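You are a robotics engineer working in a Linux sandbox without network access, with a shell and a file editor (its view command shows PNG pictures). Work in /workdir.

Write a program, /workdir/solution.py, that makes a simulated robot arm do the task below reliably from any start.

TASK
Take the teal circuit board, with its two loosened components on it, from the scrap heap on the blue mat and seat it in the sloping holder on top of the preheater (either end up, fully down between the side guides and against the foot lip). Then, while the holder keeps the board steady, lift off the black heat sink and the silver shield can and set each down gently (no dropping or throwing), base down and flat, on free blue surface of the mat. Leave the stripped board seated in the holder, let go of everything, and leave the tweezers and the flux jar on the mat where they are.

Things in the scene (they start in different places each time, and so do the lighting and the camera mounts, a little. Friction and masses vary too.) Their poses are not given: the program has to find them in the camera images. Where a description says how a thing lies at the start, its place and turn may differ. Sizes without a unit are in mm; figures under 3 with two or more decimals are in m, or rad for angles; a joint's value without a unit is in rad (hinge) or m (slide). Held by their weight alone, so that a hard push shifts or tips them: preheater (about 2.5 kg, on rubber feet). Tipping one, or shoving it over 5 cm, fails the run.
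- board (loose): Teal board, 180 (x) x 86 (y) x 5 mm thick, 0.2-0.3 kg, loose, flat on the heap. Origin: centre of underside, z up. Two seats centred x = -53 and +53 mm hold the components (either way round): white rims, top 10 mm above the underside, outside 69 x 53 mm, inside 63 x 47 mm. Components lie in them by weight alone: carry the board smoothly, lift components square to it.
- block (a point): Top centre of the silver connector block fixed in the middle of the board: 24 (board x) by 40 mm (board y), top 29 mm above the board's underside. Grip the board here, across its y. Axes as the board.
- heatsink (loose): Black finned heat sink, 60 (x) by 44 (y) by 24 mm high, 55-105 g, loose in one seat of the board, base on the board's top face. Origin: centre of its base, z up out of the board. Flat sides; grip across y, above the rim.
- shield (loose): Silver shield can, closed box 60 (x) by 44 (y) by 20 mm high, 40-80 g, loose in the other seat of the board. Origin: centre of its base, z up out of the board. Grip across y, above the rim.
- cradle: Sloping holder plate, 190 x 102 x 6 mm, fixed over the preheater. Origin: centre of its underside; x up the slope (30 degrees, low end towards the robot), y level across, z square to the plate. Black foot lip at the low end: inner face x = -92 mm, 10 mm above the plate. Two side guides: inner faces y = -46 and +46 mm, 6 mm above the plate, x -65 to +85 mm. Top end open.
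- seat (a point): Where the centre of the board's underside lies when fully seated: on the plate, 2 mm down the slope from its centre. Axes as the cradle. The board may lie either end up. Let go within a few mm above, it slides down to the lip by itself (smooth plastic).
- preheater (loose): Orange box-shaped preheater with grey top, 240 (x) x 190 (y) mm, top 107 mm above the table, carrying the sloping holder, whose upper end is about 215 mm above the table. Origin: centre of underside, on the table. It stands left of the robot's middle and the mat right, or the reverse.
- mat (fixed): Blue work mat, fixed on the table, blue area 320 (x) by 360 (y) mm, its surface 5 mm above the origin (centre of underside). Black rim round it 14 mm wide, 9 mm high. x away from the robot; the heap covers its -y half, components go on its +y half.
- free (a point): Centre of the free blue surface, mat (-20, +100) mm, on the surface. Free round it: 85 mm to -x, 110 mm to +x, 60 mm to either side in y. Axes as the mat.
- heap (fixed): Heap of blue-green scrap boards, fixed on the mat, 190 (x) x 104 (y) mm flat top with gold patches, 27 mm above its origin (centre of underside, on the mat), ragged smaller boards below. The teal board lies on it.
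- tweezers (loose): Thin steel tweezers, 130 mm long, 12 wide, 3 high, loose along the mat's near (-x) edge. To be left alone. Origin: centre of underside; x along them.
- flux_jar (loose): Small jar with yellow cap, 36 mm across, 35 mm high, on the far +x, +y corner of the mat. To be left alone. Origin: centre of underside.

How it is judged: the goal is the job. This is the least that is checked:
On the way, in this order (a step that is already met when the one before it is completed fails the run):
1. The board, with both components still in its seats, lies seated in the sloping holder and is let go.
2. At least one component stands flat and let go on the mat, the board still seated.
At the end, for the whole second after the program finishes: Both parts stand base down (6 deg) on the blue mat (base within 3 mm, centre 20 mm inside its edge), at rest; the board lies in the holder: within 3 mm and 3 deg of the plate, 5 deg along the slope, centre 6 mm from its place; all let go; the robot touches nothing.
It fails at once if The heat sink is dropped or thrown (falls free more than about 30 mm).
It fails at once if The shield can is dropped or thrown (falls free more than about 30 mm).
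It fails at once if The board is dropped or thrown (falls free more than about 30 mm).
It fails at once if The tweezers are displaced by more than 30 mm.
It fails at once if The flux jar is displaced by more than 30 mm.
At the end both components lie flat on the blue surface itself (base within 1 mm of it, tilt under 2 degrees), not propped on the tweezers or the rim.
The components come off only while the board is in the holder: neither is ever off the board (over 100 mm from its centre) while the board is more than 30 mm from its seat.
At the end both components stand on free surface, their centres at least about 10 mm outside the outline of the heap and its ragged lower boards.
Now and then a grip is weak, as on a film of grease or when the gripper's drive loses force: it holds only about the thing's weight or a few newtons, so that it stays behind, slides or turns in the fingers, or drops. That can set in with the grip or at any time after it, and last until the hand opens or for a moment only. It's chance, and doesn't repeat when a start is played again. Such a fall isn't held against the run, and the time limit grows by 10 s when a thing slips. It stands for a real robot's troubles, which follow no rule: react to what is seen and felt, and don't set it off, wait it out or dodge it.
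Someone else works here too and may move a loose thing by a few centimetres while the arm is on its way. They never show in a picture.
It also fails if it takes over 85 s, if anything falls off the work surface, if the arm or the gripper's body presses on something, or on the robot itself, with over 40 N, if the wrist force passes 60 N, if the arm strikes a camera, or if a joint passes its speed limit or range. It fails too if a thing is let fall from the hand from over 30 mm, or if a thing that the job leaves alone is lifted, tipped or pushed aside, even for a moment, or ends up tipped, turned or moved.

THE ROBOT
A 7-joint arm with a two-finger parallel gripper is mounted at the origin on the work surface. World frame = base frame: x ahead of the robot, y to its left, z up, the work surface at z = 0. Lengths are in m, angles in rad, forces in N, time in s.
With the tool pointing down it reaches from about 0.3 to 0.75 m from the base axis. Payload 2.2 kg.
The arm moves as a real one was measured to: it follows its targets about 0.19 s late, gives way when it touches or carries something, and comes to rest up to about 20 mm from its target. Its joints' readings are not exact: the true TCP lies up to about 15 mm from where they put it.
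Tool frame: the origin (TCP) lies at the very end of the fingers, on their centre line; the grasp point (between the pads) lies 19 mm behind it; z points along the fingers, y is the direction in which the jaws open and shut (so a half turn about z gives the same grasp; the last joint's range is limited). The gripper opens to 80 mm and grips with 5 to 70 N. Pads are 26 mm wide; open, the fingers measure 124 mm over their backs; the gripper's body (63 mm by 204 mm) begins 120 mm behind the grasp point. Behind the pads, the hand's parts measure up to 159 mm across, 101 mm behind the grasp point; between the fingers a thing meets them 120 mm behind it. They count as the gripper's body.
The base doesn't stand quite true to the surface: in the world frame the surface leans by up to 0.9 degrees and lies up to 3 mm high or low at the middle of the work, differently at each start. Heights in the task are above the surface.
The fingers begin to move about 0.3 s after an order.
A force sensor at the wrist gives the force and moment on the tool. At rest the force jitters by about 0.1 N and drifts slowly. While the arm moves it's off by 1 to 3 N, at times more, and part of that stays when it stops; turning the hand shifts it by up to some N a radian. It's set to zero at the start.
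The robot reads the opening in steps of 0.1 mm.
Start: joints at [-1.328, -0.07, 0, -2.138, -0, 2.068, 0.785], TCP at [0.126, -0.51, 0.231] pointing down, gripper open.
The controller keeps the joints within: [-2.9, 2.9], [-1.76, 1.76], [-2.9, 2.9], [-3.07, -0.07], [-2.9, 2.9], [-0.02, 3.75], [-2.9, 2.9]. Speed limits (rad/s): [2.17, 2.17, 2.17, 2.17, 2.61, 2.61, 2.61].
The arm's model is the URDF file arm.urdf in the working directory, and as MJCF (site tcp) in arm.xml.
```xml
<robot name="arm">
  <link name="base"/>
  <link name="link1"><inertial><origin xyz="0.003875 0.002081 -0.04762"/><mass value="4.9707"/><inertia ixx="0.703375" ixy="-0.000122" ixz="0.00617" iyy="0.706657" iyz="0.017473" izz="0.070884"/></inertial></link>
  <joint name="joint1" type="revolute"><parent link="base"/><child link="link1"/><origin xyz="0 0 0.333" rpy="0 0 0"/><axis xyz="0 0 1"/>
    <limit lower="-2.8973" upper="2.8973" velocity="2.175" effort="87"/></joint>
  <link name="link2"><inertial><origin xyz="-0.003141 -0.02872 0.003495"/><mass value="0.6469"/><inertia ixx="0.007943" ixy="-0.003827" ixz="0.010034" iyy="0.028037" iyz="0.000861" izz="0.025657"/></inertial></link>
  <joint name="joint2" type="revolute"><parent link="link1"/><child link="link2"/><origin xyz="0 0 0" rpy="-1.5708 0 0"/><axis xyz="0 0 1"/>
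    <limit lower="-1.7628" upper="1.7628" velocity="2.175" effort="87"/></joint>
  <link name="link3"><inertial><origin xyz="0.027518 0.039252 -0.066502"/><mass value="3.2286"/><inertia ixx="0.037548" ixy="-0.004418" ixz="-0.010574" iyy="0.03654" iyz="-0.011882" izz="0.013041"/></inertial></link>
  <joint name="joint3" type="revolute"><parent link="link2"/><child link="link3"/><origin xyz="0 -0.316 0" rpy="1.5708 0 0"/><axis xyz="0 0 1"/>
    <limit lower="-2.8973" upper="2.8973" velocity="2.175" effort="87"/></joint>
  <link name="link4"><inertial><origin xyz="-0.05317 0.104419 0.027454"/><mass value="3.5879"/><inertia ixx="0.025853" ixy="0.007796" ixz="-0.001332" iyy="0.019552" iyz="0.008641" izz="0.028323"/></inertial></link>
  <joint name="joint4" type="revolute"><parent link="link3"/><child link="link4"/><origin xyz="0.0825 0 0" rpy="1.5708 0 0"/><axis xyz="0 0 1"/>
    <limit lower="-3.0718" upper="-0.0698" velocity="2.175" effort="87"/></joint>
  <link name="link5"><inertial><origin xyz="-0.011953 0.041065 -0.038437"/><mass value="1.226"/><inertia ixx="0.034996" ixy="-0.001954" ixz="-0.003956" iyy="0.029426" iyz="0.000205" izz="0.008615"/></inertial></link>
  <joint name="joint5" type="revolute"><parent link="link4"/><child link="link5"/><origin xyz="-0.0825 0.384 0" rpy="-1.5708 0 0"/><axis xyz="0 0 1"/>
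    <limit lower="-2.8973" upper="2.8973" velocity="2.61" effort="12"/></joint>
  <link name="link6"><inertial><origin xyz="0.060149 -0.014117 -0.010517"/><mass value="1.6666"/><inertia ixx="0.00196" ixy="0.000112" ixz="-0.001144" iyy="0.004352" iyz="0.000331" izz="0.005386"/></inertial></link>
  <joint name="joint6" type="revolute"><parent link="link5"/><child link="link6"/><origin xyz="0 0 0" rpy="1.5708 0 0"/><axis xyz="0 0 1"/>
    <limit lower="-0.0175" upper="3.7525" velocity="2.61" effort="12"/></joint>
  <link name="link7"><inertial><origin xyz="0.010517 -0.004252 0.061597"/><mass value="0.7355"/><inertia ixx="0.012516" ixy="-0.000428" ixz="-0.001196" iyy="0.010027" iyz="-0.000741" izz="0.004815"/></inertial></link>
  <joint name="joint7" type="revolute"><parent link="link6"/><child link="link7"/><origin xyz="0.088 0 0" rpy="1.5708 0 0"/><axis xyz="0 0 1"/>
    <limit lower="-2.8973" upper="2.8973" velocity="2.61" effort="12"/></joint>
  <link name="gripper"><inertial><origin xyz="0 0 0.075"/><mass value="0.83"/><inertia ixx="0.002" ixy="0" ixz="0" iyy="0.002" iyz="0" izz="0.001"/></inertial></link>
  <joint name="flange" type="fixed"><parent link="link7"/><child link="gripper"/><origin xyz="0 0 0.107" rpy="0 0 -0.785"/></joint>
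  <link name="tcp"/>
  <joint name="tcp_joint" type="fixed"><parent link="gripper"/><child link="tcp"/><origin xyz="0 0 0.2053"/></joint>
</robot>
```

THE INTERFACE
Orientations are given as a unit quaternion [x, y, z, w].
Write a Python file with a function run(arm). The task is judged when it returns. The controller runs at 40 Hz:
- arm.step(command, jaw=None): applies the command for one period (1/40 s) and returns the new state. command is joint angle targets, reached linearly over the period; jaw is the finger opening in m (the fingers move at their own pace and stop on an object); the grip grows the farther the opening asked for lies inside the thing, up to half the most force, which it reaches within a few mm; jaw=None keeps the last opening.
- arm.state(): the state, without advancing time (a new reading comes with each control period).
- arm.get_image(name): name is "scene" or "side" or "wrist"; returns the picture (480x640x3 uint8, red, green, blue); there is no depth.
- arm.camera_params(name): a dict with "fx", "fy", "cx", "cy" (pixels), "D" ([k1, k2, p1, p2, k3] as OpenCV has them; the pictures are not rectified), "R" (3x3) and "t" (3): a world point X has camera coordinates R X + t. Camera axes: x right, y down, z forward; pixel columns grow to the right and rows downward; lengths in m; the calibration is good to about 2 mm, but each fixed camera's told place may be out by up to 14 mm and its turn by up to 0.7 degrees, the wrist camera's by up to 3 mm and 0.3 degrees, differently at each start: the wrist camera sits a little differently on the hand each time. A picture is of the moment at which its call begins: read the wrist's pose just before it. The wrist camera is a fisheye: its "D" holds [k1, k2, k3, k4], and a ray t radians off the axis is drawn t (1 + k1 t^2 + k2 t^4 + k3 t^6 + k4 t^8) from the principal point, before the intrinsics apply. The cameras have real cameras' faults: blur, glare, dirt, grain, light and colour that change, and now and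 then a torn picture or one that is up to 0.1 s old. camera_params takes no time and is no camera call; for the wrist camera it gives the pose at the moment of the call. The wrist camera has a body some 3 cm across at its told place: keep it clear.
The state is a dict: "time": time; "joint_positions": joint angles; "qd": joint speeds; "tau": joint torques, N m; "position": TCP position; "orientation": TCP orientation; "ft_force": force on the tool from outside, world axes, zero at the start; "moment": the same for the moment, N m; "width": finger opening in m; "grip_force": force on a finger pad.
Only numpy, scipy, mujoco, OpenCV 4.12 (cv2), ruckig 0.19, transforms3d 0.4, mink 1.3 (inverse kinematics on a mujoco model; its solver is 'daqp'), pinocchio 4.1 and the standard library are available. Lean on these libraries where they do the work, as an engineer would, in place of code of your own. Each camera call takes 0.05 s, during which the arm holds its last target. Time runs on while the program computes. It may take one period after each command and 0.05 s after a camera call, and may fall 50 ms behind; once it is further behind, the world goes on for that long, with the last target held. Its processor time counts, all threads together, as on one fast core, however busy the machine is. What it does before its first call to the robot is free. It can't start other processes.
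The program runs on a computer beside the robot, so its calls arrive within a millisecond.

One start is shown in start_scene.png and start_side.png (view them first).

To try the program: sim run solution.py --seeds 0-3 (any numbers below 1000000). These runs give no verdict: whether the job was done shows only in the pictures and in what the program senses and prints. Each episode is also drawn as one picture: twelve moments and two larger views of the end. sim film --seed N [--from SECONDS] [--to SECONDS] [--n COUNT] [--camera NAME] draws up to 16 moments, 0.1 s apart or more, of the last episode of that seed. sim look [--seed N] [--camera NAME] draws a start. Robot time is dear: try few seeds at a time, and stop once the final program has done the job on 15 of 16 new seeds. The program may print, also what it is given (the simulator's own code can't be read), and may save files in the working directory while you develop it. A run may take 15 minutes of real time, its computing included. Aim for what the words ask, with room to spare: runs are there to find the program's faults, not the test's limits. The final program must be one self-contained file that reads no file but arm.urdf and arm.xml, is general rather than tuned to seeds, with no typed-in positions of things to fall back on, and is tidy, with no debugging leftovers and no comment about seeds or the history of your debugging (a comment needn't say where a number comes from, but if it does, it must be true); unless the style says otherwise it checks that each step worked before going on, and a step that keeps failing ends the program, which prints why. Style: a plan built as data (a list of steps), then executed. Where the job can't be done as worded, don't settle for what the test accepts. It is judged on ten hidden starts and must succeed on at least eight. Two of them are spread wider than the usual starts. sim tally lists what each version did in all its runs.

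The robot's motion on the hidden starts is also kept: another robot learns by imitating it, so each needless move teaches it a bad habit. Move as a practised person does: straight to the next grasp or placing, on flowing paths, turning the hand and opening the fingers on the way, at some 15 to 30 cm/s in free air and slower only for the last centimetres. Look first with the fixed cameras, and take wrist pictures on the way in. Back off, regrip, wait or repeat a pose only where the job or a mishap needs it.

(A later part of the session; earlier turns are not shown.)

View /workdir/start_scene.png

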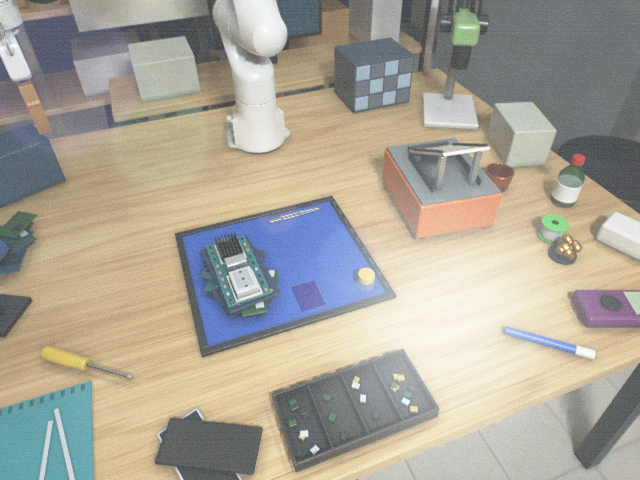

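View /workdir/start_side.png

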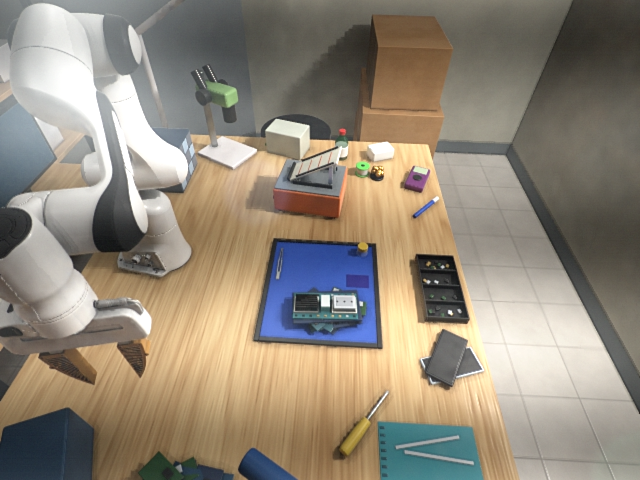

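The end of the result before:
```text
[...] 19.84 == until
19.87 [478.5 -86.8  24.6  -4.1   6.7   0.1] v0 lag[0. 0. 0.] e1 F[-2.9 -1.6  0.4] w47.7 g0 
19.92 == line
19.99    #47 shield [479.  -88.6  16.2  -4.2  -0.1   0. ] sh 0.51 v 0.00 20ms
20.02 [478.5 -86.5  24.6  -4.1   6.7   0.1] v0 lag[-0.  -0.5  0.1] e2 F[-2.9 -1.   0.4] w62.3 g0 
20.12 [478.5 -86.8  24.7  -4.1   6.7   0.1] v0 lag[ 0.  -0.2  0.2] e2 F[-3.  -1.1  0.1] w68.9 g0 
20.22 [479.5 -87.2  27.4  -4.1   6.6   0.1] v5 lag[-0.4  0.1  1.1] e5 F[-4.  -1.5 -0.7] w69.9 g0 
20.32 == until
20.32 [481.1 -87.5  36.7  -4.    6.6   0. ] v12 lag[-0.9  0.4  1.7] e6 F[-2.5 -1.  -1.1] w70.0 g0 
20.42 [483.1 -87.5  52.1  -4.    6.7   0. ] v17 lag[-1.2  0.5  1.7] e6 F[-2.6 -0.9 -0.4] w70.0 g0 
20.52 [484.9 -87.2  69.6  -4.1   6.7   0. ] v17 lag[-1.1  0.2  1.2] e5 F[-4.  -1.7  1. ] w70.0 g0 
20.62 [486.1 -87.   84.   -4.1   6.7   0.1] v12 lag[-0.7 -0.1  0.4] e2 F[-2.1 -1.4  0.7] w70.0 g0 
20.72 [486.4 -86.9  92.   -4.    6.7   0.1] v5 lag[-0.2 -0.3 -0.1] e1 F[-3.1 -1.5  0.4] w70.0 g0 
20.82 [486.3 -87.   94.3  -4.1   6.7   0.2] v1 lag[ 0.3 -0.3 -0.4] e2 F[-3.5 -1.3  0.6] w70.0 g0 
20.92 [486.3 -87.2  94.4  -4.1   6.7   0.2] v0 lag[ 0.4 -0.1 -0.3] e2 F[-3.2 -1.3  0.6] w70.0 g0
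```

```bash
cd /workdir; export OMP_NUM_THREADS=1; python dev/ov.py 0 23,28,29,30,33,35,41,43,46; python - <<'E'
import pickle,numpy as np
np.set_printoptions(precision=2,suppress=True,linewidth=200)
for sd in range(4):
  L=pickle.load(open(f'/workdir/data/run{sd}.pkl','rb'))
  for s in L['steps'][::12 if sd==0 else 80]: print(sd,'%.1f'%s['time'],s['ref'],s['trim'])
E
```

View /workdir/pics/o.png

View /workdir/pics/film_23_0.png

```text
0 1.0 [-1.33 -0.07  0.   -2.14 -0.    2.07  0.79] [ 0. -0.  0.  0. -0.  0. -0.]
0 1.3 [-1.19 -0.08 -0.1  -2.16 -0.01  2.08  0.76] [ 0.17 -0.44 -0.2   0.3  -0.07  0.03  0.01]
0 1.6 [-1.03 -0.12 -0.14 -2.22 -0.02  2.1   0.67] [-0.4  -1.63 -0.01  0.78 -0.09 -0.03  0.03]
0 2.0 [-0.86 -0.12 -0.16 -2.26 -0.02  2.14  0.56] [-0.4  -1.69  0.13  0.79 -0.18 -0.01  0.01]
0 2.4 [-0.68 -0.08 -0.16 -2.25 -0.01  2.16  0.39] [-0.23 -1.33  0.37  0.95 -0.17 -0.02 -0.02]
0 2.7 [-0.55  0.01 -0.15 -2.19  0.01  2.19  0.24] [-0.09 -1.18  0.4   1.04 -0.12 -0.03 -0.  ]
0 3.1 [-0.46  0.13 -0.12 -2.12  0.02  2.23  0.08] [-0.05 -1.14  0.36  1.03 -0.12 -0.02 -0.02]
0 3.5 [-0.4   0.29 -0.09 -2.05  0.04  2.33  0.04] [-0.04 -1.05  0.3   0.91 -0.12 -0.    0.03]
0 3.8 [-0.4   0.36 -0.09 -2.05  0.06  2.4   0.04] [-0.19 -1.17  0.15  0.81 -0.11 -0.    0.04]
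0 4.1 [-0.4   0.37 -0.09 -2.05  0.06  2.4   0.04] [-0.45 -1.3   0.01  0.78 -0.03  0.02  0.01]
0 4.4 [-0.4   0.37 -0.09 -2.05  0.05  2.4   0.04] [-0.63 -1.39 -0.06  0.79  0.06  0.06 -0.02]
0 4.8 [-0.4   0.35 -0.09 -2.05  0.05  2.38  0.04] [-0.62 -1.57 -0.06  0.87  0.03 -0.   -0.01]
0 5.2 [-0.39  0.26 -0.09 -2.07  0.06  2.34  0.05] [-0.38 -2.25 -0.01  0.97 -0.07 -0.13  0.03]
0 5.5 [-0.34  0.08 -0.07 -2.23  0.1   2.38  0.12] [-0.34 -2.04  0.03  0.45 -0.07 -0.08  0.05]
0 5.9 [-0.24 -0.1  -0.04 -2.4   0.14  2.46  0.24] [-0.41 -1.97 -0.03  0.61 -0.08 -0.02  0.05]
0 6.3 [-0.15 -0.24  0.01 -2.52  0.16  2.55  0.38] [-0.42 -1.82 -0.04  0.63 -0.07  0.03  0.06]
0 6.8 [-0.05 -0.33  0.12 -2.61  0.14  2.67  0.62] [-0.67 -1.56 -0.31  0.78 -0.09  0.04  0.04]
0 7.2 [-0.01 -0.3   0.27 -2.6   0.05  2.8   0.88] [ 0.08 -1.36  0.69  0.86 -0.29  0.2   0.08]
0 7.6 [-0.06 -0.16  0.36 -2.51 -0.1   2.85  1.06] [-0.34 -1.11  0.07  0.94 -0.12  0.11  0.02]
0 8.0 [-0.06 -0.06  0.34 -2.43 -0.21  2.86  1.15] [-0.14 -0.89  0.14  0.97 -0.16  0.12  0.05]
0 8.3 [-0.03 -0.05  0.32 -2.42 -0.22  2.86  1.16] [-0.14 -0.89  0.14  0.97 -0.16  0.12  0.05]
0 8.6 [-0.02 -0.03  0.3  -2.42 -0.24  2.88  1.18] [-0.14 -0.89  0.14  0.97 -0.16  0.12  0.05]
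0 8.9 [ 0.01 -0.03  0.27 -2.43 -0.25  2.88  1.18] [-0.14 -0.89  0.14  0.97 -0.16  0.12  0.05]
0 9.4 [ 0.03 -0.05  0.25 -2.46 -0.27  2.9   1.2 ] [-0.24 -0.88  0.25  0.72 -0.17  0.09  0.07]
0 9.7 [ 0.02 -0.1   0.26 -2.59 -0.35  2.99  1.28] [-0.28 -1.62  0.25  0.82 -0.12  0.19  0.08]
0 10.1 [-0.   -0.12  0.28 -2.63 -0.39  3.02  1.32] [-0.31 -1.59  0.17  0.94 -0.08  0.2   0.06]
0 10.4 [-0.01 -0.12  0.29 -2.63 -0.39  3.02  1.32] [-0.38 -1.56  0.12  1.29  0.08  0.1   0.07]
0 10.8 [-0.01 -0.13  0.29 -2.63 -0.39  3.03  1.32] [-0.39 -1.56  0.11  1.35  0.12  0.08  0.08]
0 11.1 [ 0.04 -0.19  0.26 -2.66 -0.29  2.99  1.25] [-0.3  -1.65  0.17  1.15  0.11  0.05  0.03]
0 11.5 [ 0.1  -0.22  0.13 -2.65 -0.13  2.87  1.05] [-0.19 -1.81  0.29  1.06  0.01  0.06  0.03]
0 11.9 [ 0.04 -0.15 -0.01 -2.62 -0.05  2.85  0.86] [-0.37 -1.3   0.17  1.09  0.01  0.01  0.03]
0 12.2 [ 0.   -0.04 -0.1  -2.62  0.05  2.96  0.71] [-1.22 -0.79 -0.69  0.65  0.16  0.12  0.01]
0 12.5 [-0.28  0.14  0.19 -2.6   0.48  3.21  0.29] [-1.29 -1.04 -0.09  0.65  0.22  0.24  0.1 ]
0 12.9 [-0.76  0.24  0.65 -2.68  0.31  3.51  0.37] [-0.36 -1.15  0.64  0.28 -0.32  0.3   0.12]
0 13.2 [-0.69  0.33  0.52 -2.71  0.13  3.69  0.48] [ 0.18 -1.17  0.76  0.43 -0.27  0.27  0.06]
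0 13.5 [-0.47  0.36  0.27 -2.69 -0.    3.69  0.61] [-0.49 -0.94  0.22  0.6  -0.14  0.34  0.05]
0 13.8 [-0.43  0.35  0.23 -2.69 -0.03  3.69  0.64] [-0.57 -0.79  0.43 -0.13 -0.15  0.09  0.01]
0 14.2 [-0.48  0.36  0.28 -2.68 -0.    3.69  0.61] [-0.8  -0.99  0.36  0.04 -0.04  0.1  -0.03]
0 14.5 [-0.52  0.2   0.29 -2.78 -0.09  3.64  0.7 ] [-0.44 -1.38  0.49  0.29 -0.13  0.07  0.03]
0 14.8 [-0.57 -0.11  0.31 -2.87 -0.47  3.44  1.07] [-0.17 -0.99  0.46 -0.3  -0.03 -0.11  0.08]
0 15.1 [-0.05 -0.3  -0.03 -2.81 -0.58  3.15  1.28] [-0.7  -1.26 -0.23  0.53  0.23 -0.02  0.03]
0 15.5 [ 0.26 -0.29 -0.09 -2.57 -0.23  2.83  1.07] [-0.08 -1.3   0.57  0.86  0.08 -0.01  0.08]
0 15.9 [ 0.26 -0.11  0.02 -2.36 -0.21  2.76  1.12] [-0.18 -1.04  0.41  1.01  0.01  0.01  0.08]
0 16.2 [ 0.22  0.    0.05 -2.31 -0.24  2.82  1.15] [-0.29 -1.15  0.23  1.09 -0.06  0.14  0.07]
0 16.5 [ 0.21  0.02  0.06 -2.3  -0.25  2.83  1.15] [-0.3  -1.32  0.2   1.26 -0.09  0.2   0.08]
0 16.9 [ 0.2   0.02  0.07 -2.3  -0.25  2.83  1.15] [-0.3  -1.34  0.18  1.31 -0.11  0.21  0.09]
0 17.2 [ 0.19 -0.01  0.09 -2.31 -0.23  2.81  1.14] [-0.29 -1.58  0.17  1.29 -0.07  0.16  0.07]
0 17.6 [ 0.17 -0.11  0.08 -2.36 -0.15  2.72  1.06] [-0.23 -2.13  0.3   1.1  -0.05  0.06  0.02]
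0 17.9 [ 0.13 -0.21  0.02 -2.46 -0.08  2.65  0.95] [-0.3  -1.88  0.32  0.92 -0.   -0.01  0.02]
0 18.2 [ 0.06 -0.26 -0.06 -2.56 -0.05  2.62  0.84] [-0.24 -1.87  0.42  0.99 -0.02  0.04  0.01]
0 18.6 [ 0.01 -0.09 -0.14 -2.45 -0.03  2.43  0.74] [-0.36 -1.44  0.37  1.15 -0.03 -0.11  0.02]
0 18.9 [ 0.    0.16 -0.17 -2.32  0.01  2.36  0.68] [-0.35 -0.86  0.33  0.8  -0.04 -0.13  0.01]
0 19.2 [-0.02  0.22 -0.15 -2.32  0.03  2.42  0.66] [-0.38 -1.27  0.1   0.68 -0.06 -0.06 -0.01]
0 19.5 [-0.04  0.25 -0.13 -2.32  0.03  2.45  0.66] [-0.38 -1.35  0.08  0.71 -0.06 -0.05 -0.01]
0 19.8 [-0.05  0.25 -0.12 -2.32  0.03  2.45  0.66] [-0.38 -1.35  0.08  0.71 -0.06 -0.05 -0.01]
0 20.2 [-0.06  0.24 -0.12 -2.32  0.03  2.44  0.67] [-0.37 -1.4   0.03  0.75 -0.11 -0.06 -0.  ]
0 20.5 [-0.06  0.16 -0.11 -2.29  0.01  2.34  0.68] [-0.43 -1.84  0.16  0.83 -0.14 -0.2   0.04]
0 20.8 [-0.07  0.12 -0.11 -2.26  0.    2.27  0.68] [-0.54 -1.95  0.18  0.76 -0.16 -0.21  0.05]
1 0.9 [-1.33 -0.07  0.   -2.14  0.    2.07  0.78] [-0.  0. -0. -0. -0.  0. -0.]
1 3.6 [-0.16 -0.18  0.13 -2.48  0.03  2.3   0.9 ] [-0.12 -1.21  0.27  0.96 -0.06  0.01  0.03]
1 5.9 [-0.01 -0.1   0.04 -2.45 -0.01  2.45  0.9 ] [-0.34 -1.99  0.32  0.7  -0.02 -0.1  -0.03]
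1 8.6 [-0.03 -0.22 -0.52 -2.51  0.29  2.7  -0.02] [-0.33 -1.37  0.45  0.96 -0.05  0.18 -0.01]
2 1.0 [-1.33 -0.07  0.   -2.14 -0.    2.07  0.79] [ 0. -0.  0.  0. -0.  0. -0.]
2 3.3 [-0.39  0.21 -0.08 -2.1   0.03  2.31  0.24] [-0.01 -1.06  0.37  0.98 -0.11 -0.01 -0.01]
2 5.6 [-0.25 -0.06 -0.07 -2.39  0.05  2.45  0.42] [-0.36 -2.18  0.02  0.61 -0.01  0.    0.05]
2 8.1 [-0.13 -0.48  0.83 -2.68 -0.08  2.69  1.69] [-0.34 -0.99 -0.36  1.32 -0.15  0.26  0.06]
3 0.9 [-1.33 -0.07 -0.   -2.14  0.    2.07  0.79] [-0.  0. -0. -0.  0.  0.  0.]
3 3.1 [-0.3  -0.26  0.07 -2.47  0.02  2.21  0.95] [-0.41 -1.2  -0.    1.   -0.03 -0.    0.05]
3 5.5 [ 0.07  0.31  0.09 -2.12 -0.04  2.43  1.04] [-0.32 -1.49  0.47  0.81 -0.03  0.    0.06]
3 8.1 [-0.14  0.02 -0.35 -2.29  0.47  2.74  0.03] [-0.37 -1.43  0.37  1.27  0.06  0.17  0.04]
3 10.5 [-0.28  0.02 -0.19 -2.42  0.78  2.88 -0.29] [-0.32 -1.83  0.2   0.91 -0.11  0.12  0.04]
3 12.7 [-0.31 -0.06  0.34 -2.34  0.02  2.52  0.8 ] [-0.37 -1.3   0.05  1.13 -0.19 -0.08  0.03]
3 14.9 [ 0.3   0.64  0.14 -1.7  -0.11  2.36  1.22] [-0.17 -1.59  0.7   0.84 -0.02  0.04 -0.02]
3 16.9 [ 0.08 -0.06 -0.03 -2.24 -0.04  2.48  0.9 ] [ 0.19 -2.03  0.9   0.81 -0.01  0.06  0.02]
3 19.4 [-0.19  0.16 -0.26 -2.11  0.54  2.73  0.01] [-0.42 -2.36  0.04  1.86 -0.17  0.29  0.08]
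```

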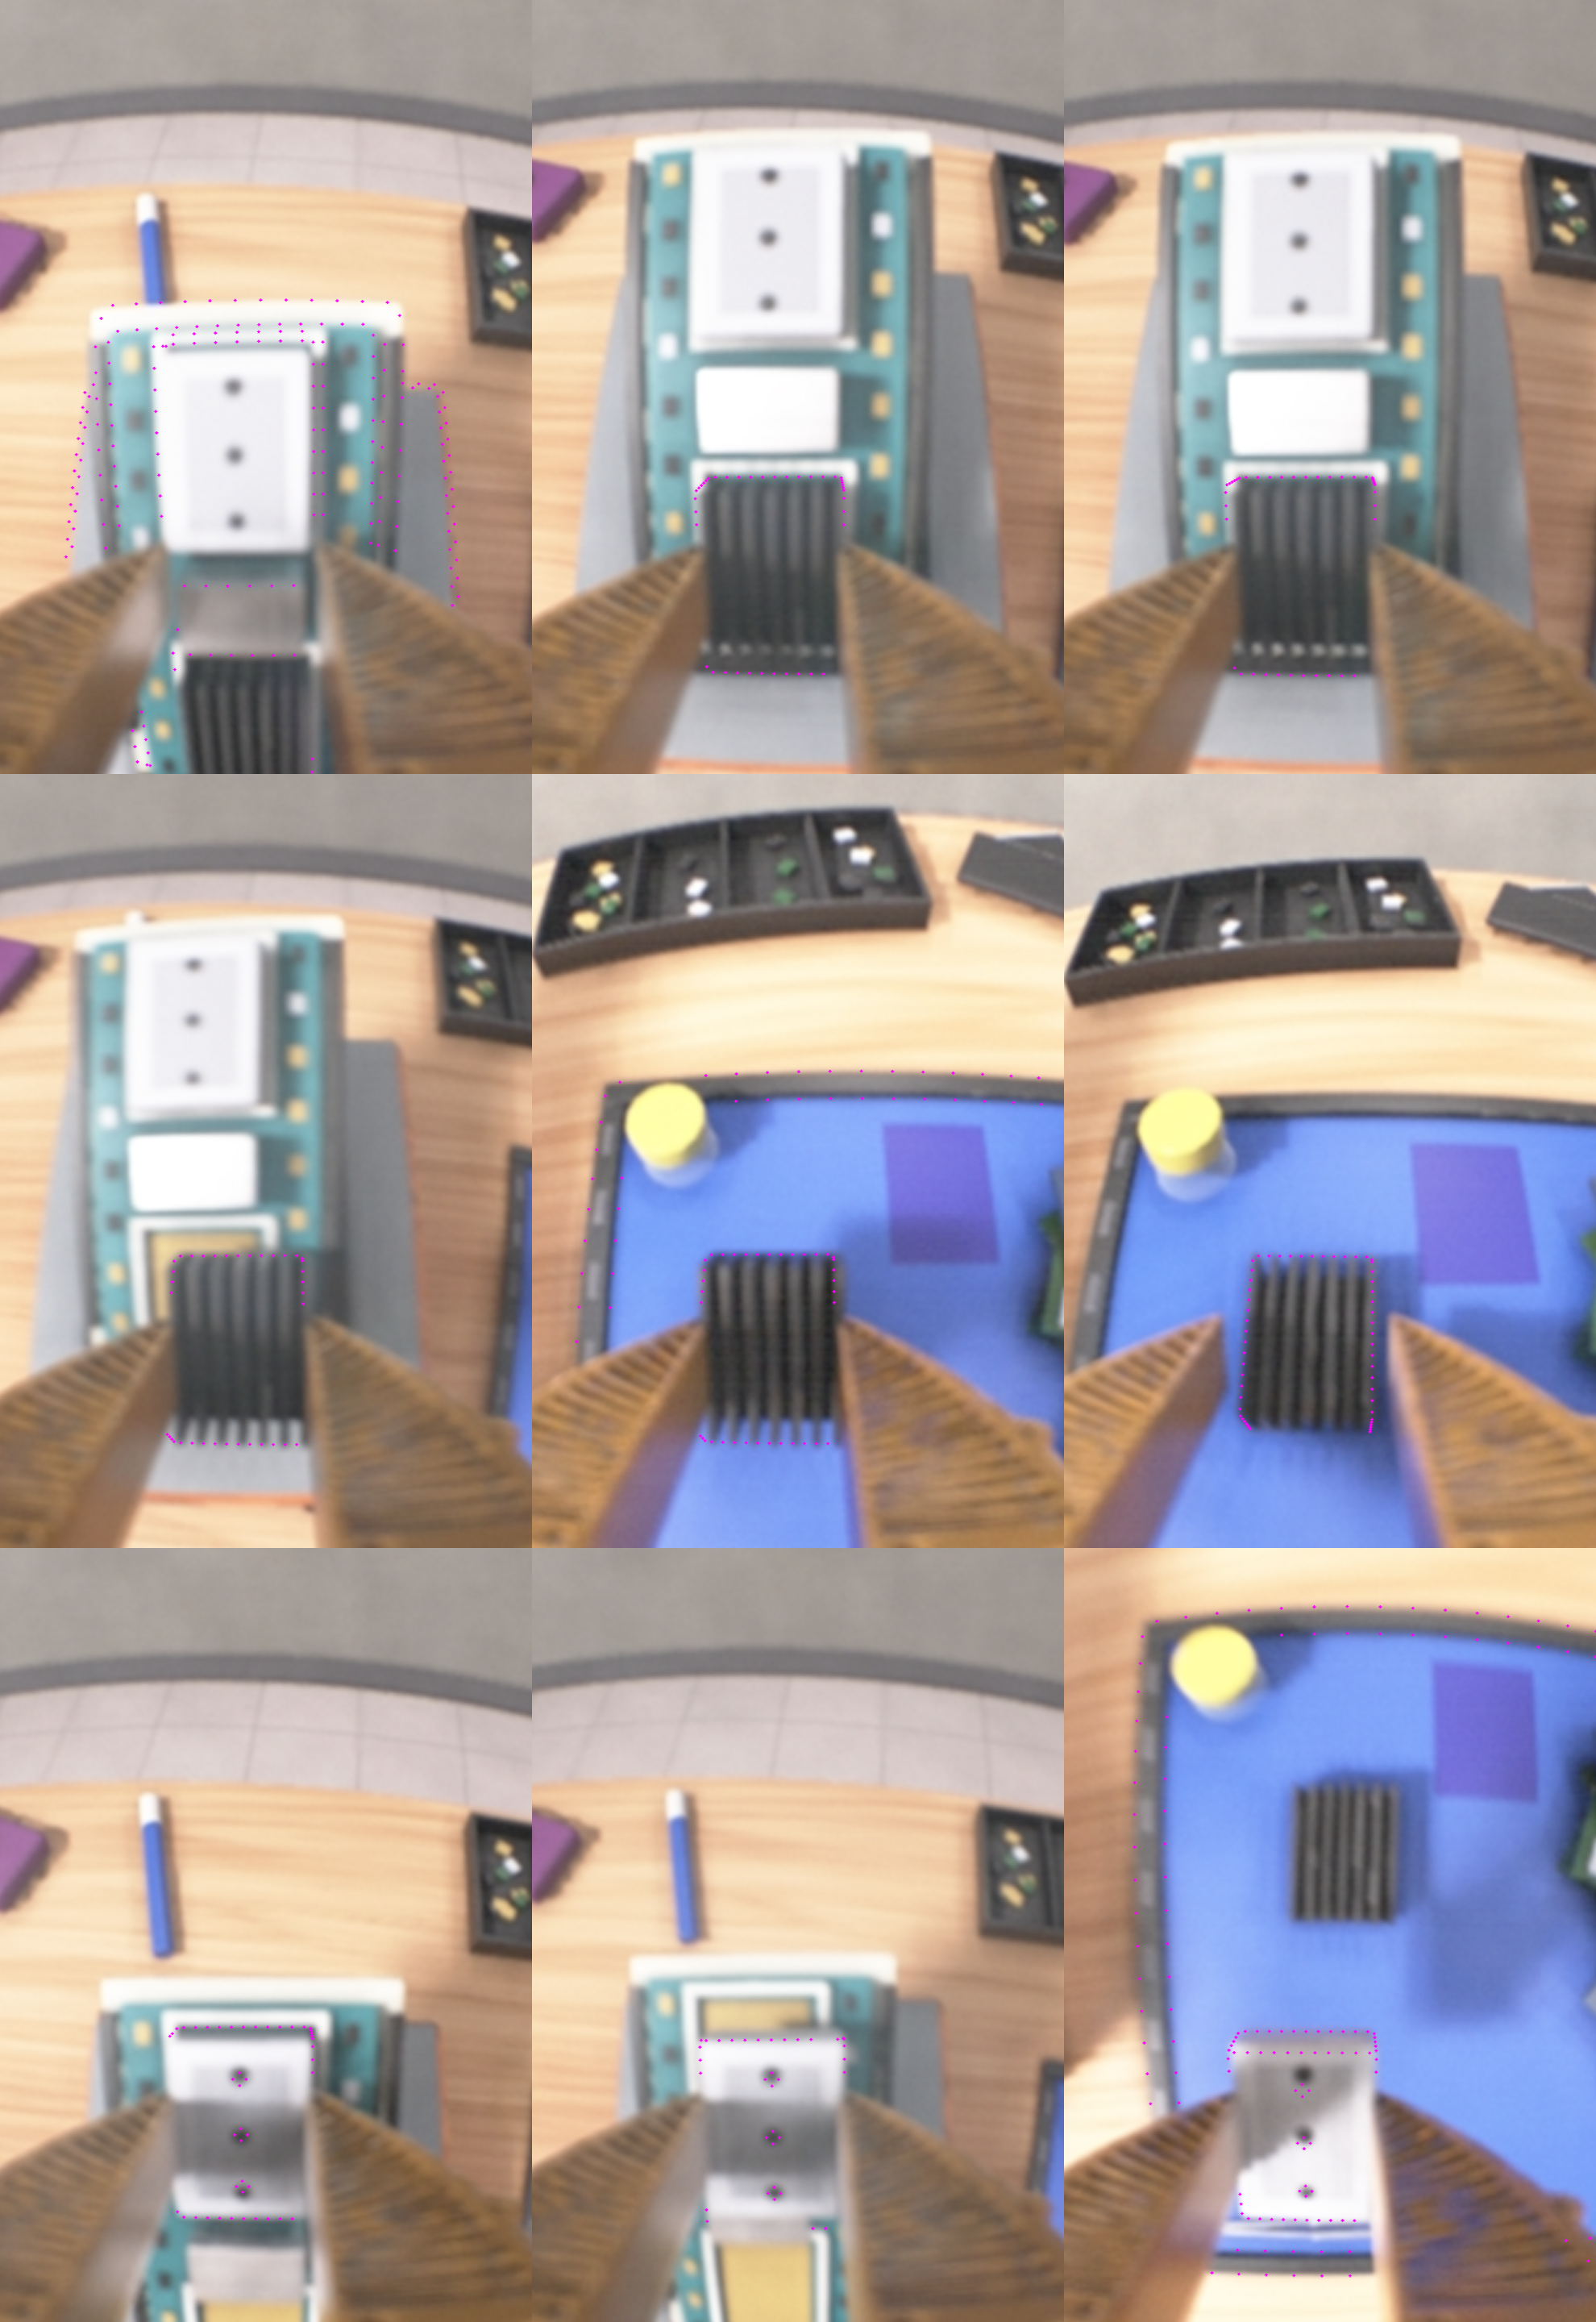

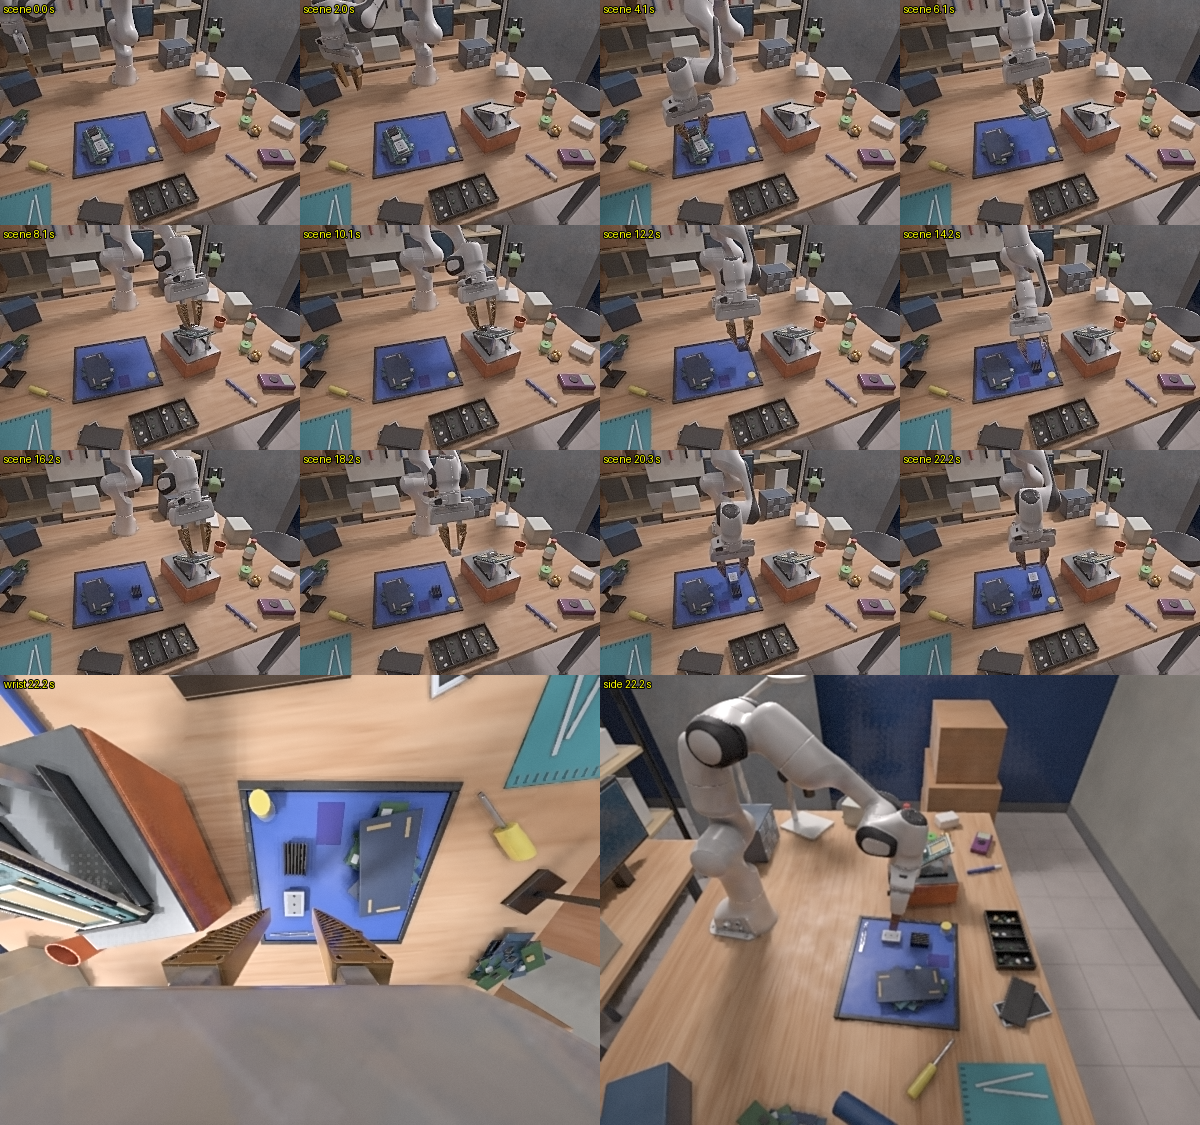

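```bash
cd /workdir; export OMP_NUM_THREADS=1; for s in 1 2; do echo S$s; python dev/log.py $s 0 0 9.6; done; echo S3;  python dev/log.py 3 0 | grep -v '\*'
```

```text
S1
0.00 == hold
0.91 == travel
2.01    #2 holder [ 496.  -257.2  170.8   -0.3   -0.     0.2] sh 0.45 v 0.26 60ms
2.28    #3 holder [ 497.4 -257.2  171.9   -0.5   -0.1    0.3] sh 0.39 v 0.27 46ms
2.56    #4 board [498.3  53.8  36.   -5.8  -0.    0. ] sh 0.52 v 0.28 42ms
2.56    #4 holder [ 499.7 -259.2  174.5   -0.1   -0.    -0. ] sh 0.23 v 0.28 44ms
2.83    #5 board [498.4  54.5  36.7  -5.6  -0.   -0.1] sh 0.57 v 0.19 29ms
2.83    #5 holder [ 500.5 -257.8  172.3   -0.3   -0.6   -0.1] sh 0.21 v 0.19 41ms
3.10    #6 board [500.8  52.5  41.8  -5.5  -0.   -0.1] sh 0.49 v 0.25 42ms
3.10    #6 holder [ 503.1 -259.7  174.2   -0.3   -0.1    0.1] sh 0.40 v 0.25 43ms
3.38    #7 board [503.   54.   41.5  -5.   -0.1  -0.1] sh 0.47 v 0.21 35ms
3.38    #7 holder [ 504.5 -258.9  174.7   -0.2    0.     0.1] sh 0.44 v 0.21 44ms
3.65 == until
3.65 == line
3.65    #8 board [504.1  54.4  41.5  -4.7  -0.   -0.1] sh 0.38 v 0.23 33ms
3.92    #9 board [506.5  54.1  41.1  -4.4  -0.1  -0.1] sh 0.44 v 0.27 43ms
4.03 == until
4.03 == line
4.20    #10 board [506.4  54.8  40.7  -4.6   0.   -0.1] sh 0.51 v 0.13 35ms
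4.22 == until
4.22 == line
4.80 == until
4.90 == hold
4.90 == line
4.97    #11 board* [  0.3   0.9 -17.9   0.4  -4.4   0.1] sh 0.62 v 0.00 26ms
5.25 == travel
5.25    #12 board* [  0.3   0.9 -17.9   0.5  -4.4   0.1] sh 0.61 v 0.01 9ms
5.53    #13 board* [  0.3   0.9 -17.9   0.4  -4.4   0.1] sh 0.63 v 0.11 12ms
5.80    #14 board* [  0.3   1.  -17.8   0.3  -4.4   0.1] sh 0.57 v 0.21 28ms
6.08    #15 board* [  0.2   1.1 -18.    0.2  -4.3   0.1] sh 0.63 v 0.22 12ms
6.35    #16 holder [ 504.4 -261.6  174.6   -1.1    0.3    0.1] sh 0.56 v 0.21 42ms
6.35    #16 board* [  0.3   1.  -17.8   0.3  -4.3   0.1] sh 0.64 v 0.21 8ms
6.62    #17 holder [ 502.9 -262.   174.9   -1.     0.5    0. ] sh 0.57 v 0.22 62ms
6.62    #17 board* [  0.3   1.4 -17.8   0.2  -4.3   0.1] sh 0.66 v 0.22 13ms
6.90    #18 holder [ 501.4 -262.1  174.7   -1.1    0.5   -0.1] sh 0.63 v 0.21 15ms
6.90    #18 board* [  0.4   1.4 -17.7   0.   -4.3   0.1] sh 0.60 v 0.21 21ms
7.05 == until
7.05 == line
7.17    #19 holder [ 498.4 -263.   175.    -0.7    0.5   -0.1] sh 0.43 v 0.23 47ms
7.17    #19 board* [  0.2   2.1 -17.6  -0.6  -4.2   0.2] sh 0.76 v 0.23 10ms
7.45    #20 holder [ 501.  -262.4  174.8   -0.8    0.5   -0.1] sh 0.11 v 0.10 33ms
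7.45    #20 board* [  0.1   2.2 -17.7  -0.8  -4.2   0.2] sh 0.62 v 0.10 10ms
7.47 == until
7.47 == line
7.72    #21 holder [ 501.5 -263.8  168.1   -0.7    0.5   -0.4] sh 0.40 v 0.09 53ms
7.72    #21 board* [  0.6   2.4 -17.7  -0.9  -4.1   0.2] sh 0.51 v 0.09 23ms
7.98    #22 holder [ 501.1 -262.4  174.9   -0.8    0.5   -0.2] sh 0.22 v 0.02 38ms
7.98    #22 board* [  0.5   2.2 -17.8  -0.9  -4.1   0.2] sh 0.64 v 0.02 11ms
8.26    #23 holder [ 501.1 -262.4  174.9   -0.8    0.5   -0.2] sh 0.19 v 0.01 28ms
8.26    #23 board* [ -0.3   1.9 -17.   -0.6  -2.4   0.1] sh 0.74 v 0.01 26ms
8.53    #24 holder [ 501.1 -262.5  174.9   -0.8    0.5   -0.2] sh 0.20 v 0.02 35ms
8.53    #24 board* [  0.2   1.9 -16.9  -0.6  -2.4   0.1] sh 0.72 v 0.02 11ms
8.81    #25 holder [ 501.1 -262.4  174.9   -0.8    0.5   -0.2] sh 0.21 v 0.01 31ms
8.81    #25 board* [  0.2   2.1 -17.   -0.6  -2.4   0.1] sh 0.71 v 0.01 10ms
9.08    #26 holder [ 501.  -262.4  174.9   -0.8    0.5   -0.2] sh 0.19 v 0.00 31ms
9.08    #26 board* [  0.1   2.1 -17.2  -0.6  -2.4   0.1] sh 0.71 v 0.00 10ms
9.36    #27 holder [ 501.1 -262.3  174.9   -0.8    0.5   -0.2] sh 0.21 v 0.00 44ms
9.36    #27 board* [  0.2   2.1 -17.2  -0.6  -2.4   0.1] sh 0.71 v 0.00 10ms
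S2
0.00 == hold
0.95 == travel
1.88    #2 board [ 518.6 -247.4   31.1    3.4   -0.     0.1] sh 0.82 v 0.24 41ms
2.15    #3 board [ 519.9 -248.2   31.5    3.6    0.1    0.2] sh 0.83 v 0.23 14ms
2.42    #4 board [ 521.3 -248.9   31.9    3.8    0.3    0.3] sh 0.61 v 0.21 11ms
2.70    #5 board [ 522.4 -252.1   36.5    3.1    0.2    0.2] sh 0.49 v 0.25 36ms
2.98    #6 board [ 524.7 -253.    37.2    3.1    0.     0.2] sh 0.59 v 0.25 46ms
3.02 == until
3.02 == line
3.25    #7 board [ 526.3 -253.7   37.7    3.1    0.     0.2] sh 0.56 v 0.25 39ms
3.42 == until
3.42 == line
3.52    #8 board [ 526.1 -253.6   36.8    2.7    0.     0.1] sh 0.67 v 0.14 9ms
3.62 == until
3.62 == line
4.20 == until
4.30 == hold
4.30 == line
4.38    #9 board* [ -0.   -0.9 -12.3  -0.5  -0.1   0. ] sh 0.55 v 0.00 22ms
4.65 == travel
4.65    #10 board* [  0.3  -1.4 -12.3  -0.2  -0.2   0. ] sh 0.64 v 0.01 9ms
4.92    #11 board* [  0.4  -1.3 -12.2  -0.1  -0.3   0. ] sh 0.62 v 0.11 14ms
5.20    #12 board* [  0.3  -1.4 -12.3  -0.2  -0.3   0. ] sh 0.68 v 0.21 9ms
5.47    #13 board* [  0.5  -1.4 -12.3  -0.1  -0.4   0. ] sh 0.82 v 0.22 8ms
5.75    #14 board* [  0.5  -1.5 -12.3  -0.1  -0.5  -0. ] sh 0.77 v 0.21 9ms
6.03    #15 board* [  0.5  -1.4 -12.6  -0.1  -0.5  -0. ] sh 0.73 v 0.22 9ms
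6.30    #16 board* [  0.5  -1.4 -12.4  -0.2  -0.6  -0. ] sh 0.80 v 0.22 13ms
6.58    #17 board* [  0.5  -1.3 -12.3  -0.2  -0.6  -0. ] sh 0.79 v 0.22 10ms
6.85    #18 holder [440.9 247.6 170.8  -9.1  -0.1  -0.1] sh 0.55 v 0.22 41ms
6.85    #18 board* [  0.4  -1.3 -12.3  -0.3  -0.7  -0. ] sh 0.71 v 0.22 13ms
7.12    #19 holder [441.4 248.4 171.2  -8.5  -0.3  -0.3] sh 0.48 v 0.19 29ms
7.12    #19 board* [  0.5  -1.2 -12.4  -0.3  -0.7  -0. ] sh 0.62 v 0.19 9ms
7.40 == until
7.40 == line
7.40    #20 holder [441.9 249.1 171.9  -8.9  -0.3  -0.1] sh 0.29 v 0.22 38ms
7.40    #20 board* [  0.4  -1.4 -12.6  -0.3  -0.7  -0. ] sh 0.79 v 0.22 10ms
7.67    #21 holder [442.1 250.7 172.4  -7.8  -0.4   0.1] sh 0.32 v 0.16 36ms
7.67    #21 board* [  0.5  -1.3 -12.7  -0.4  -0.6  -0. ] sh 0.66 v 0.16 10ms
7.80 == until
7.80 == line
7.95    #22 holder [444.1 251.7 172.6  -9.   -0.3  -0.1] sh 0.58 v 0.10 51ms
7.95    #22 board* [  0.6  -1.4 -13.2  -0.4  -0.5  -0. ] sh 0.81 v 0.10 15ms
8.22    #23 holder [447.7 245.3 170.   -9.2  -0.3  -0. ] sh 0.31 v 0.05 49ms
8.22    #23 board* [  0.7  -1.2 -13.4  -0.4  -0.5  -0. ] sh 0.64 v 0.05 10ms
8.50    #24 holder [443.7 249.7 172.7 -11.1  -0.3  -0.2] sh 0.10 v 0.01 60ms
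8.50    #24 board* [  0.6  -1.2 -13.6  -0.4  -0.5  -0. ] sh 0.54 v 0.01 38ms
8.78    #25 holder [439.3 247.5 169.3  -9.5  -0.2  -0.4] sh 0.32 v 0.00 44ms
8.78    #25 board* [  0.6  -1.3 -13.7  -0.4  -0.5  -0. ] sh 0.58 v 0.00 31ms
9.04    #26 holder [448.8 245.2 170.   -9.4  -0.3  -0.2] sh 0.31 v 0.00 38ms
9.04    #26 board* [  0.6  -1.2 -13.8  -0.4  -0.5   0. ] sh 0.48 v 0.00 24ms
9.32    #27 holder [443.7 249.9 172.7 -11.   -0.3  -0.2] sh 0.08 v 0.00 48ms
9.32    #27 board* [  0.6  -1.1 -14.   -0.4  -0.5   0. ] sh 0.59 v 0.00 30ms
9.58    #28 holder [448.7 245.3 170.3  -9.4  -0.3  -0.2] sh 0.30 v 0.00 45ms
9.58    #28 board* [  0.6  -1.1 -14.   -0.4  -0.5   0. ] sh 0.47 v 0.00 27ms
S3
0.00 == hold
0.88 == travel
2.41    #2 holder [ 611.4 -303.6  166.1   -6.6    0.    -0.1] sh 0.16 v 0.26 29ms
2.68    #3 holder [ 610.8 -302.2  172.7   -6.3   -0.1   -0.1] sh 0.32 v 0.27 41ms
2.96    #4 board [560.8  90.   42.8  -1.5  -0.    0. ] sh 0.36 v 0.27 39ms
2.96    #4 holder [ 613.7 -303.4  172.3   -6.3   -0.     0. ] sh 0.48 v 0.27 35ms
3.23    #5 board [560.6  85.   52.3  -1.8   0.    0. ] sh 0.31 v 0.21 40ms
3.50    #6 board [566.8  92.6  41.1  -2.3  -0.1   0. ] sh 0.50 v 0.32 38ms
3.77    #7 board [568.3  92.6  41.2  -2.6  -0.    0. ] sh 0.44 v 0.23 38ms
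3.80 == until
3.80 == line
4.05    #8 board [569.6  92.4  41.5  -3.1  -0.1   0.1] sh 0.48 v 0.25 29ms
4.20 == until
4.20 == line
4.33    #9 board [570.6  93.   42.1  -3.4  -0.4   0. ] sh 0.67 v 0.14 9ms
4.38 == until
4.38 == line
4.95 == until
5.05 == hold
5.05 == line
5.40 == travel
6.78    #16 holder [ 598.5 -285.5  174.3   -7.5   -0.2    0.1] sh 0.20 v 0.22 55ms
7.03    #17 holder [ 600.2 -286.5  174.    -7.2   -0.4    0.4] sh 0.54 v 0.16 45ms
7.31    #18 holder [ 598.8 -286.9  173.8   -7.3   -0.4    0.4] sh 0.49 v 0.21 46ms
7.51 == until
7.51 == line
7.58    #19 holder [ 597.8 -286.8  173.1   -7.1   -0.3    0.2] sh 0.61 v 0.17 13ms
7.86    #20 holder [ 598.7 -287.6  169.4   -6.6   -0.4    0.1] sh 0.60 v 0.13 47ms
7.93 == until
7.93 == line
8.13    #21 holder [ 598.1 -287.1  169.6   -6.6   -0.4   -0. ] sh 0.65 v 0.10 14ms
8.21 == touch
8.83 == hold
8.83 == release
8.83 == until
9.21 == hold
9.21 == until
9.33    #22 board [ 593.6 -286.5  173.7   -5.9  -30.6   -0.3] sh 0.65 v 0.02 48ms
9.33    #22 holder [ 595.5 -286.3  172.6   -6.4   -0.5   -0.2] sh 0.60 v 0.02 54ms
9.41 == line
9.46    #23 board [ 593.6 -286.4  173.4   -6.   -30.6   -0.3] sh 0.68 v 0.02 11ms
9.73    #24 board [ 593.6 -286.3  173.2   -6.1  -30.7   -0.2] sh 0.63 v 0.06 17ms
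9.91 == until
9.91 == line
10.01    #25 board [ 594.  -285.7  173.9   -5.7  -30.7   -0.4] sh 0.47 v 0.12 38ms
10.28 == until
10.28 == line
10.28    #26 board [ 593.6 -284.8  173.6   -5.9  -30.6   -0.3] sh 0.68 v 0.07 14ms
10.81 == until
10.93 == hold
10.93 == line
11.28 == travel
12.13    #30 mat [587.9 173.4  -0.1   3.2   0.2   0.1] sh 0.65 v 0.28 9ms
12.56    #31 mat [586.9 175.7   4.3   2.5  -0.   -0.3] sh 0.74 v 0.31 37ms
12.98    #32 mat [589.2 176.3   5.5   2.6  -0.7   0.3] sh 0.79 v 0.30 12ms
13.41    #33 mat [591.6 177.5   6.3   2.6  -1.4   0.7] sh 0.82 v 0.28 8ms
13.51 == line
13.83    #34 mat [593.2 178.    7.5   2.3  -1.7   0.7] sh 0.94 v 0.23 7ms
13.91 == touch
14.76 == hold
14.76 == release
14.76 == until
15.13 == hold
15.13 == until
15.21 == line
15.28    #35 heatsink [628.6 276.2  26.3   2.2  -1.6   0.7] sh 0.50 v 0.00 29ms
15.43 == travel
17.13    #36 board [ 602.2 -283.3  176.5   -6.9  -30.7    0.2] sh 0.64 v 0.27 41ms
17.41    #37 board [ 600.9 -283.5  176.3   -6.9  -30.8    0.2] sh 0.61 v 0.28 10ms
17.68    #38 board [ 598.7 -286.   173.5   -6.3  -30.8   -0.1] sh 0.43 v 0.28 37ms
17.78 == until
17.78 == line
17.96    #39 board [ 597.1 -285.6  173.6   -6.8  -30.8    0.2] sh 0.32 v 0.28 24ms
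18.23 == until
18.23 == line
18.23    #40 board [ 598.7 -287.7  174.1   -6.   -30.8   -0.2] sh 0.09 v 0.14 32ms
18.51    #41 board [ 598.8 -287.7  173.9   -6.1  -30.8   -0.2] sh 0.07 v 0.09 33ms
18.78    #42 board [ 599.3 -286.8  174.    -6.   -30.8   -0.2] sh 0.02 v 0.01 26ms
19.06    #43 board [ 599.3 -286.8  174.    -5.9  -30.8   -0.3] sh 0.01 v 0.01 24ms
19.33    #44 board [ 598.9 -286.9  173.8   -6.   -30.8   -0.2] sh 0.06 v 0.01 28ms
19.61    #45 board [ 599.  -286.7  173.8   -5.7  -30.8   -0.4] sh 0.05 v 0.01 26ms
19.88    #46 board [ 599.  -286.9  173.8   -6.   -30.8   -0.3] sh 0.04 v 0.00 31ms
20.16    #47 board [ 599.1 -286.9  173.9   -5.9  -30.8   -0.3] sh 0.06 v 0.00 30ms
20.43    #48 board [ 599.5 -287.1  174.1   -5.9  -30.7   -0.3] sh 0.08 v 0.00 28ms
20.71    #49 board [ 599.1 -286.9  173.9   -5.9  -30.8   -0.3] sh 0.01 v 0.00 29ms
```

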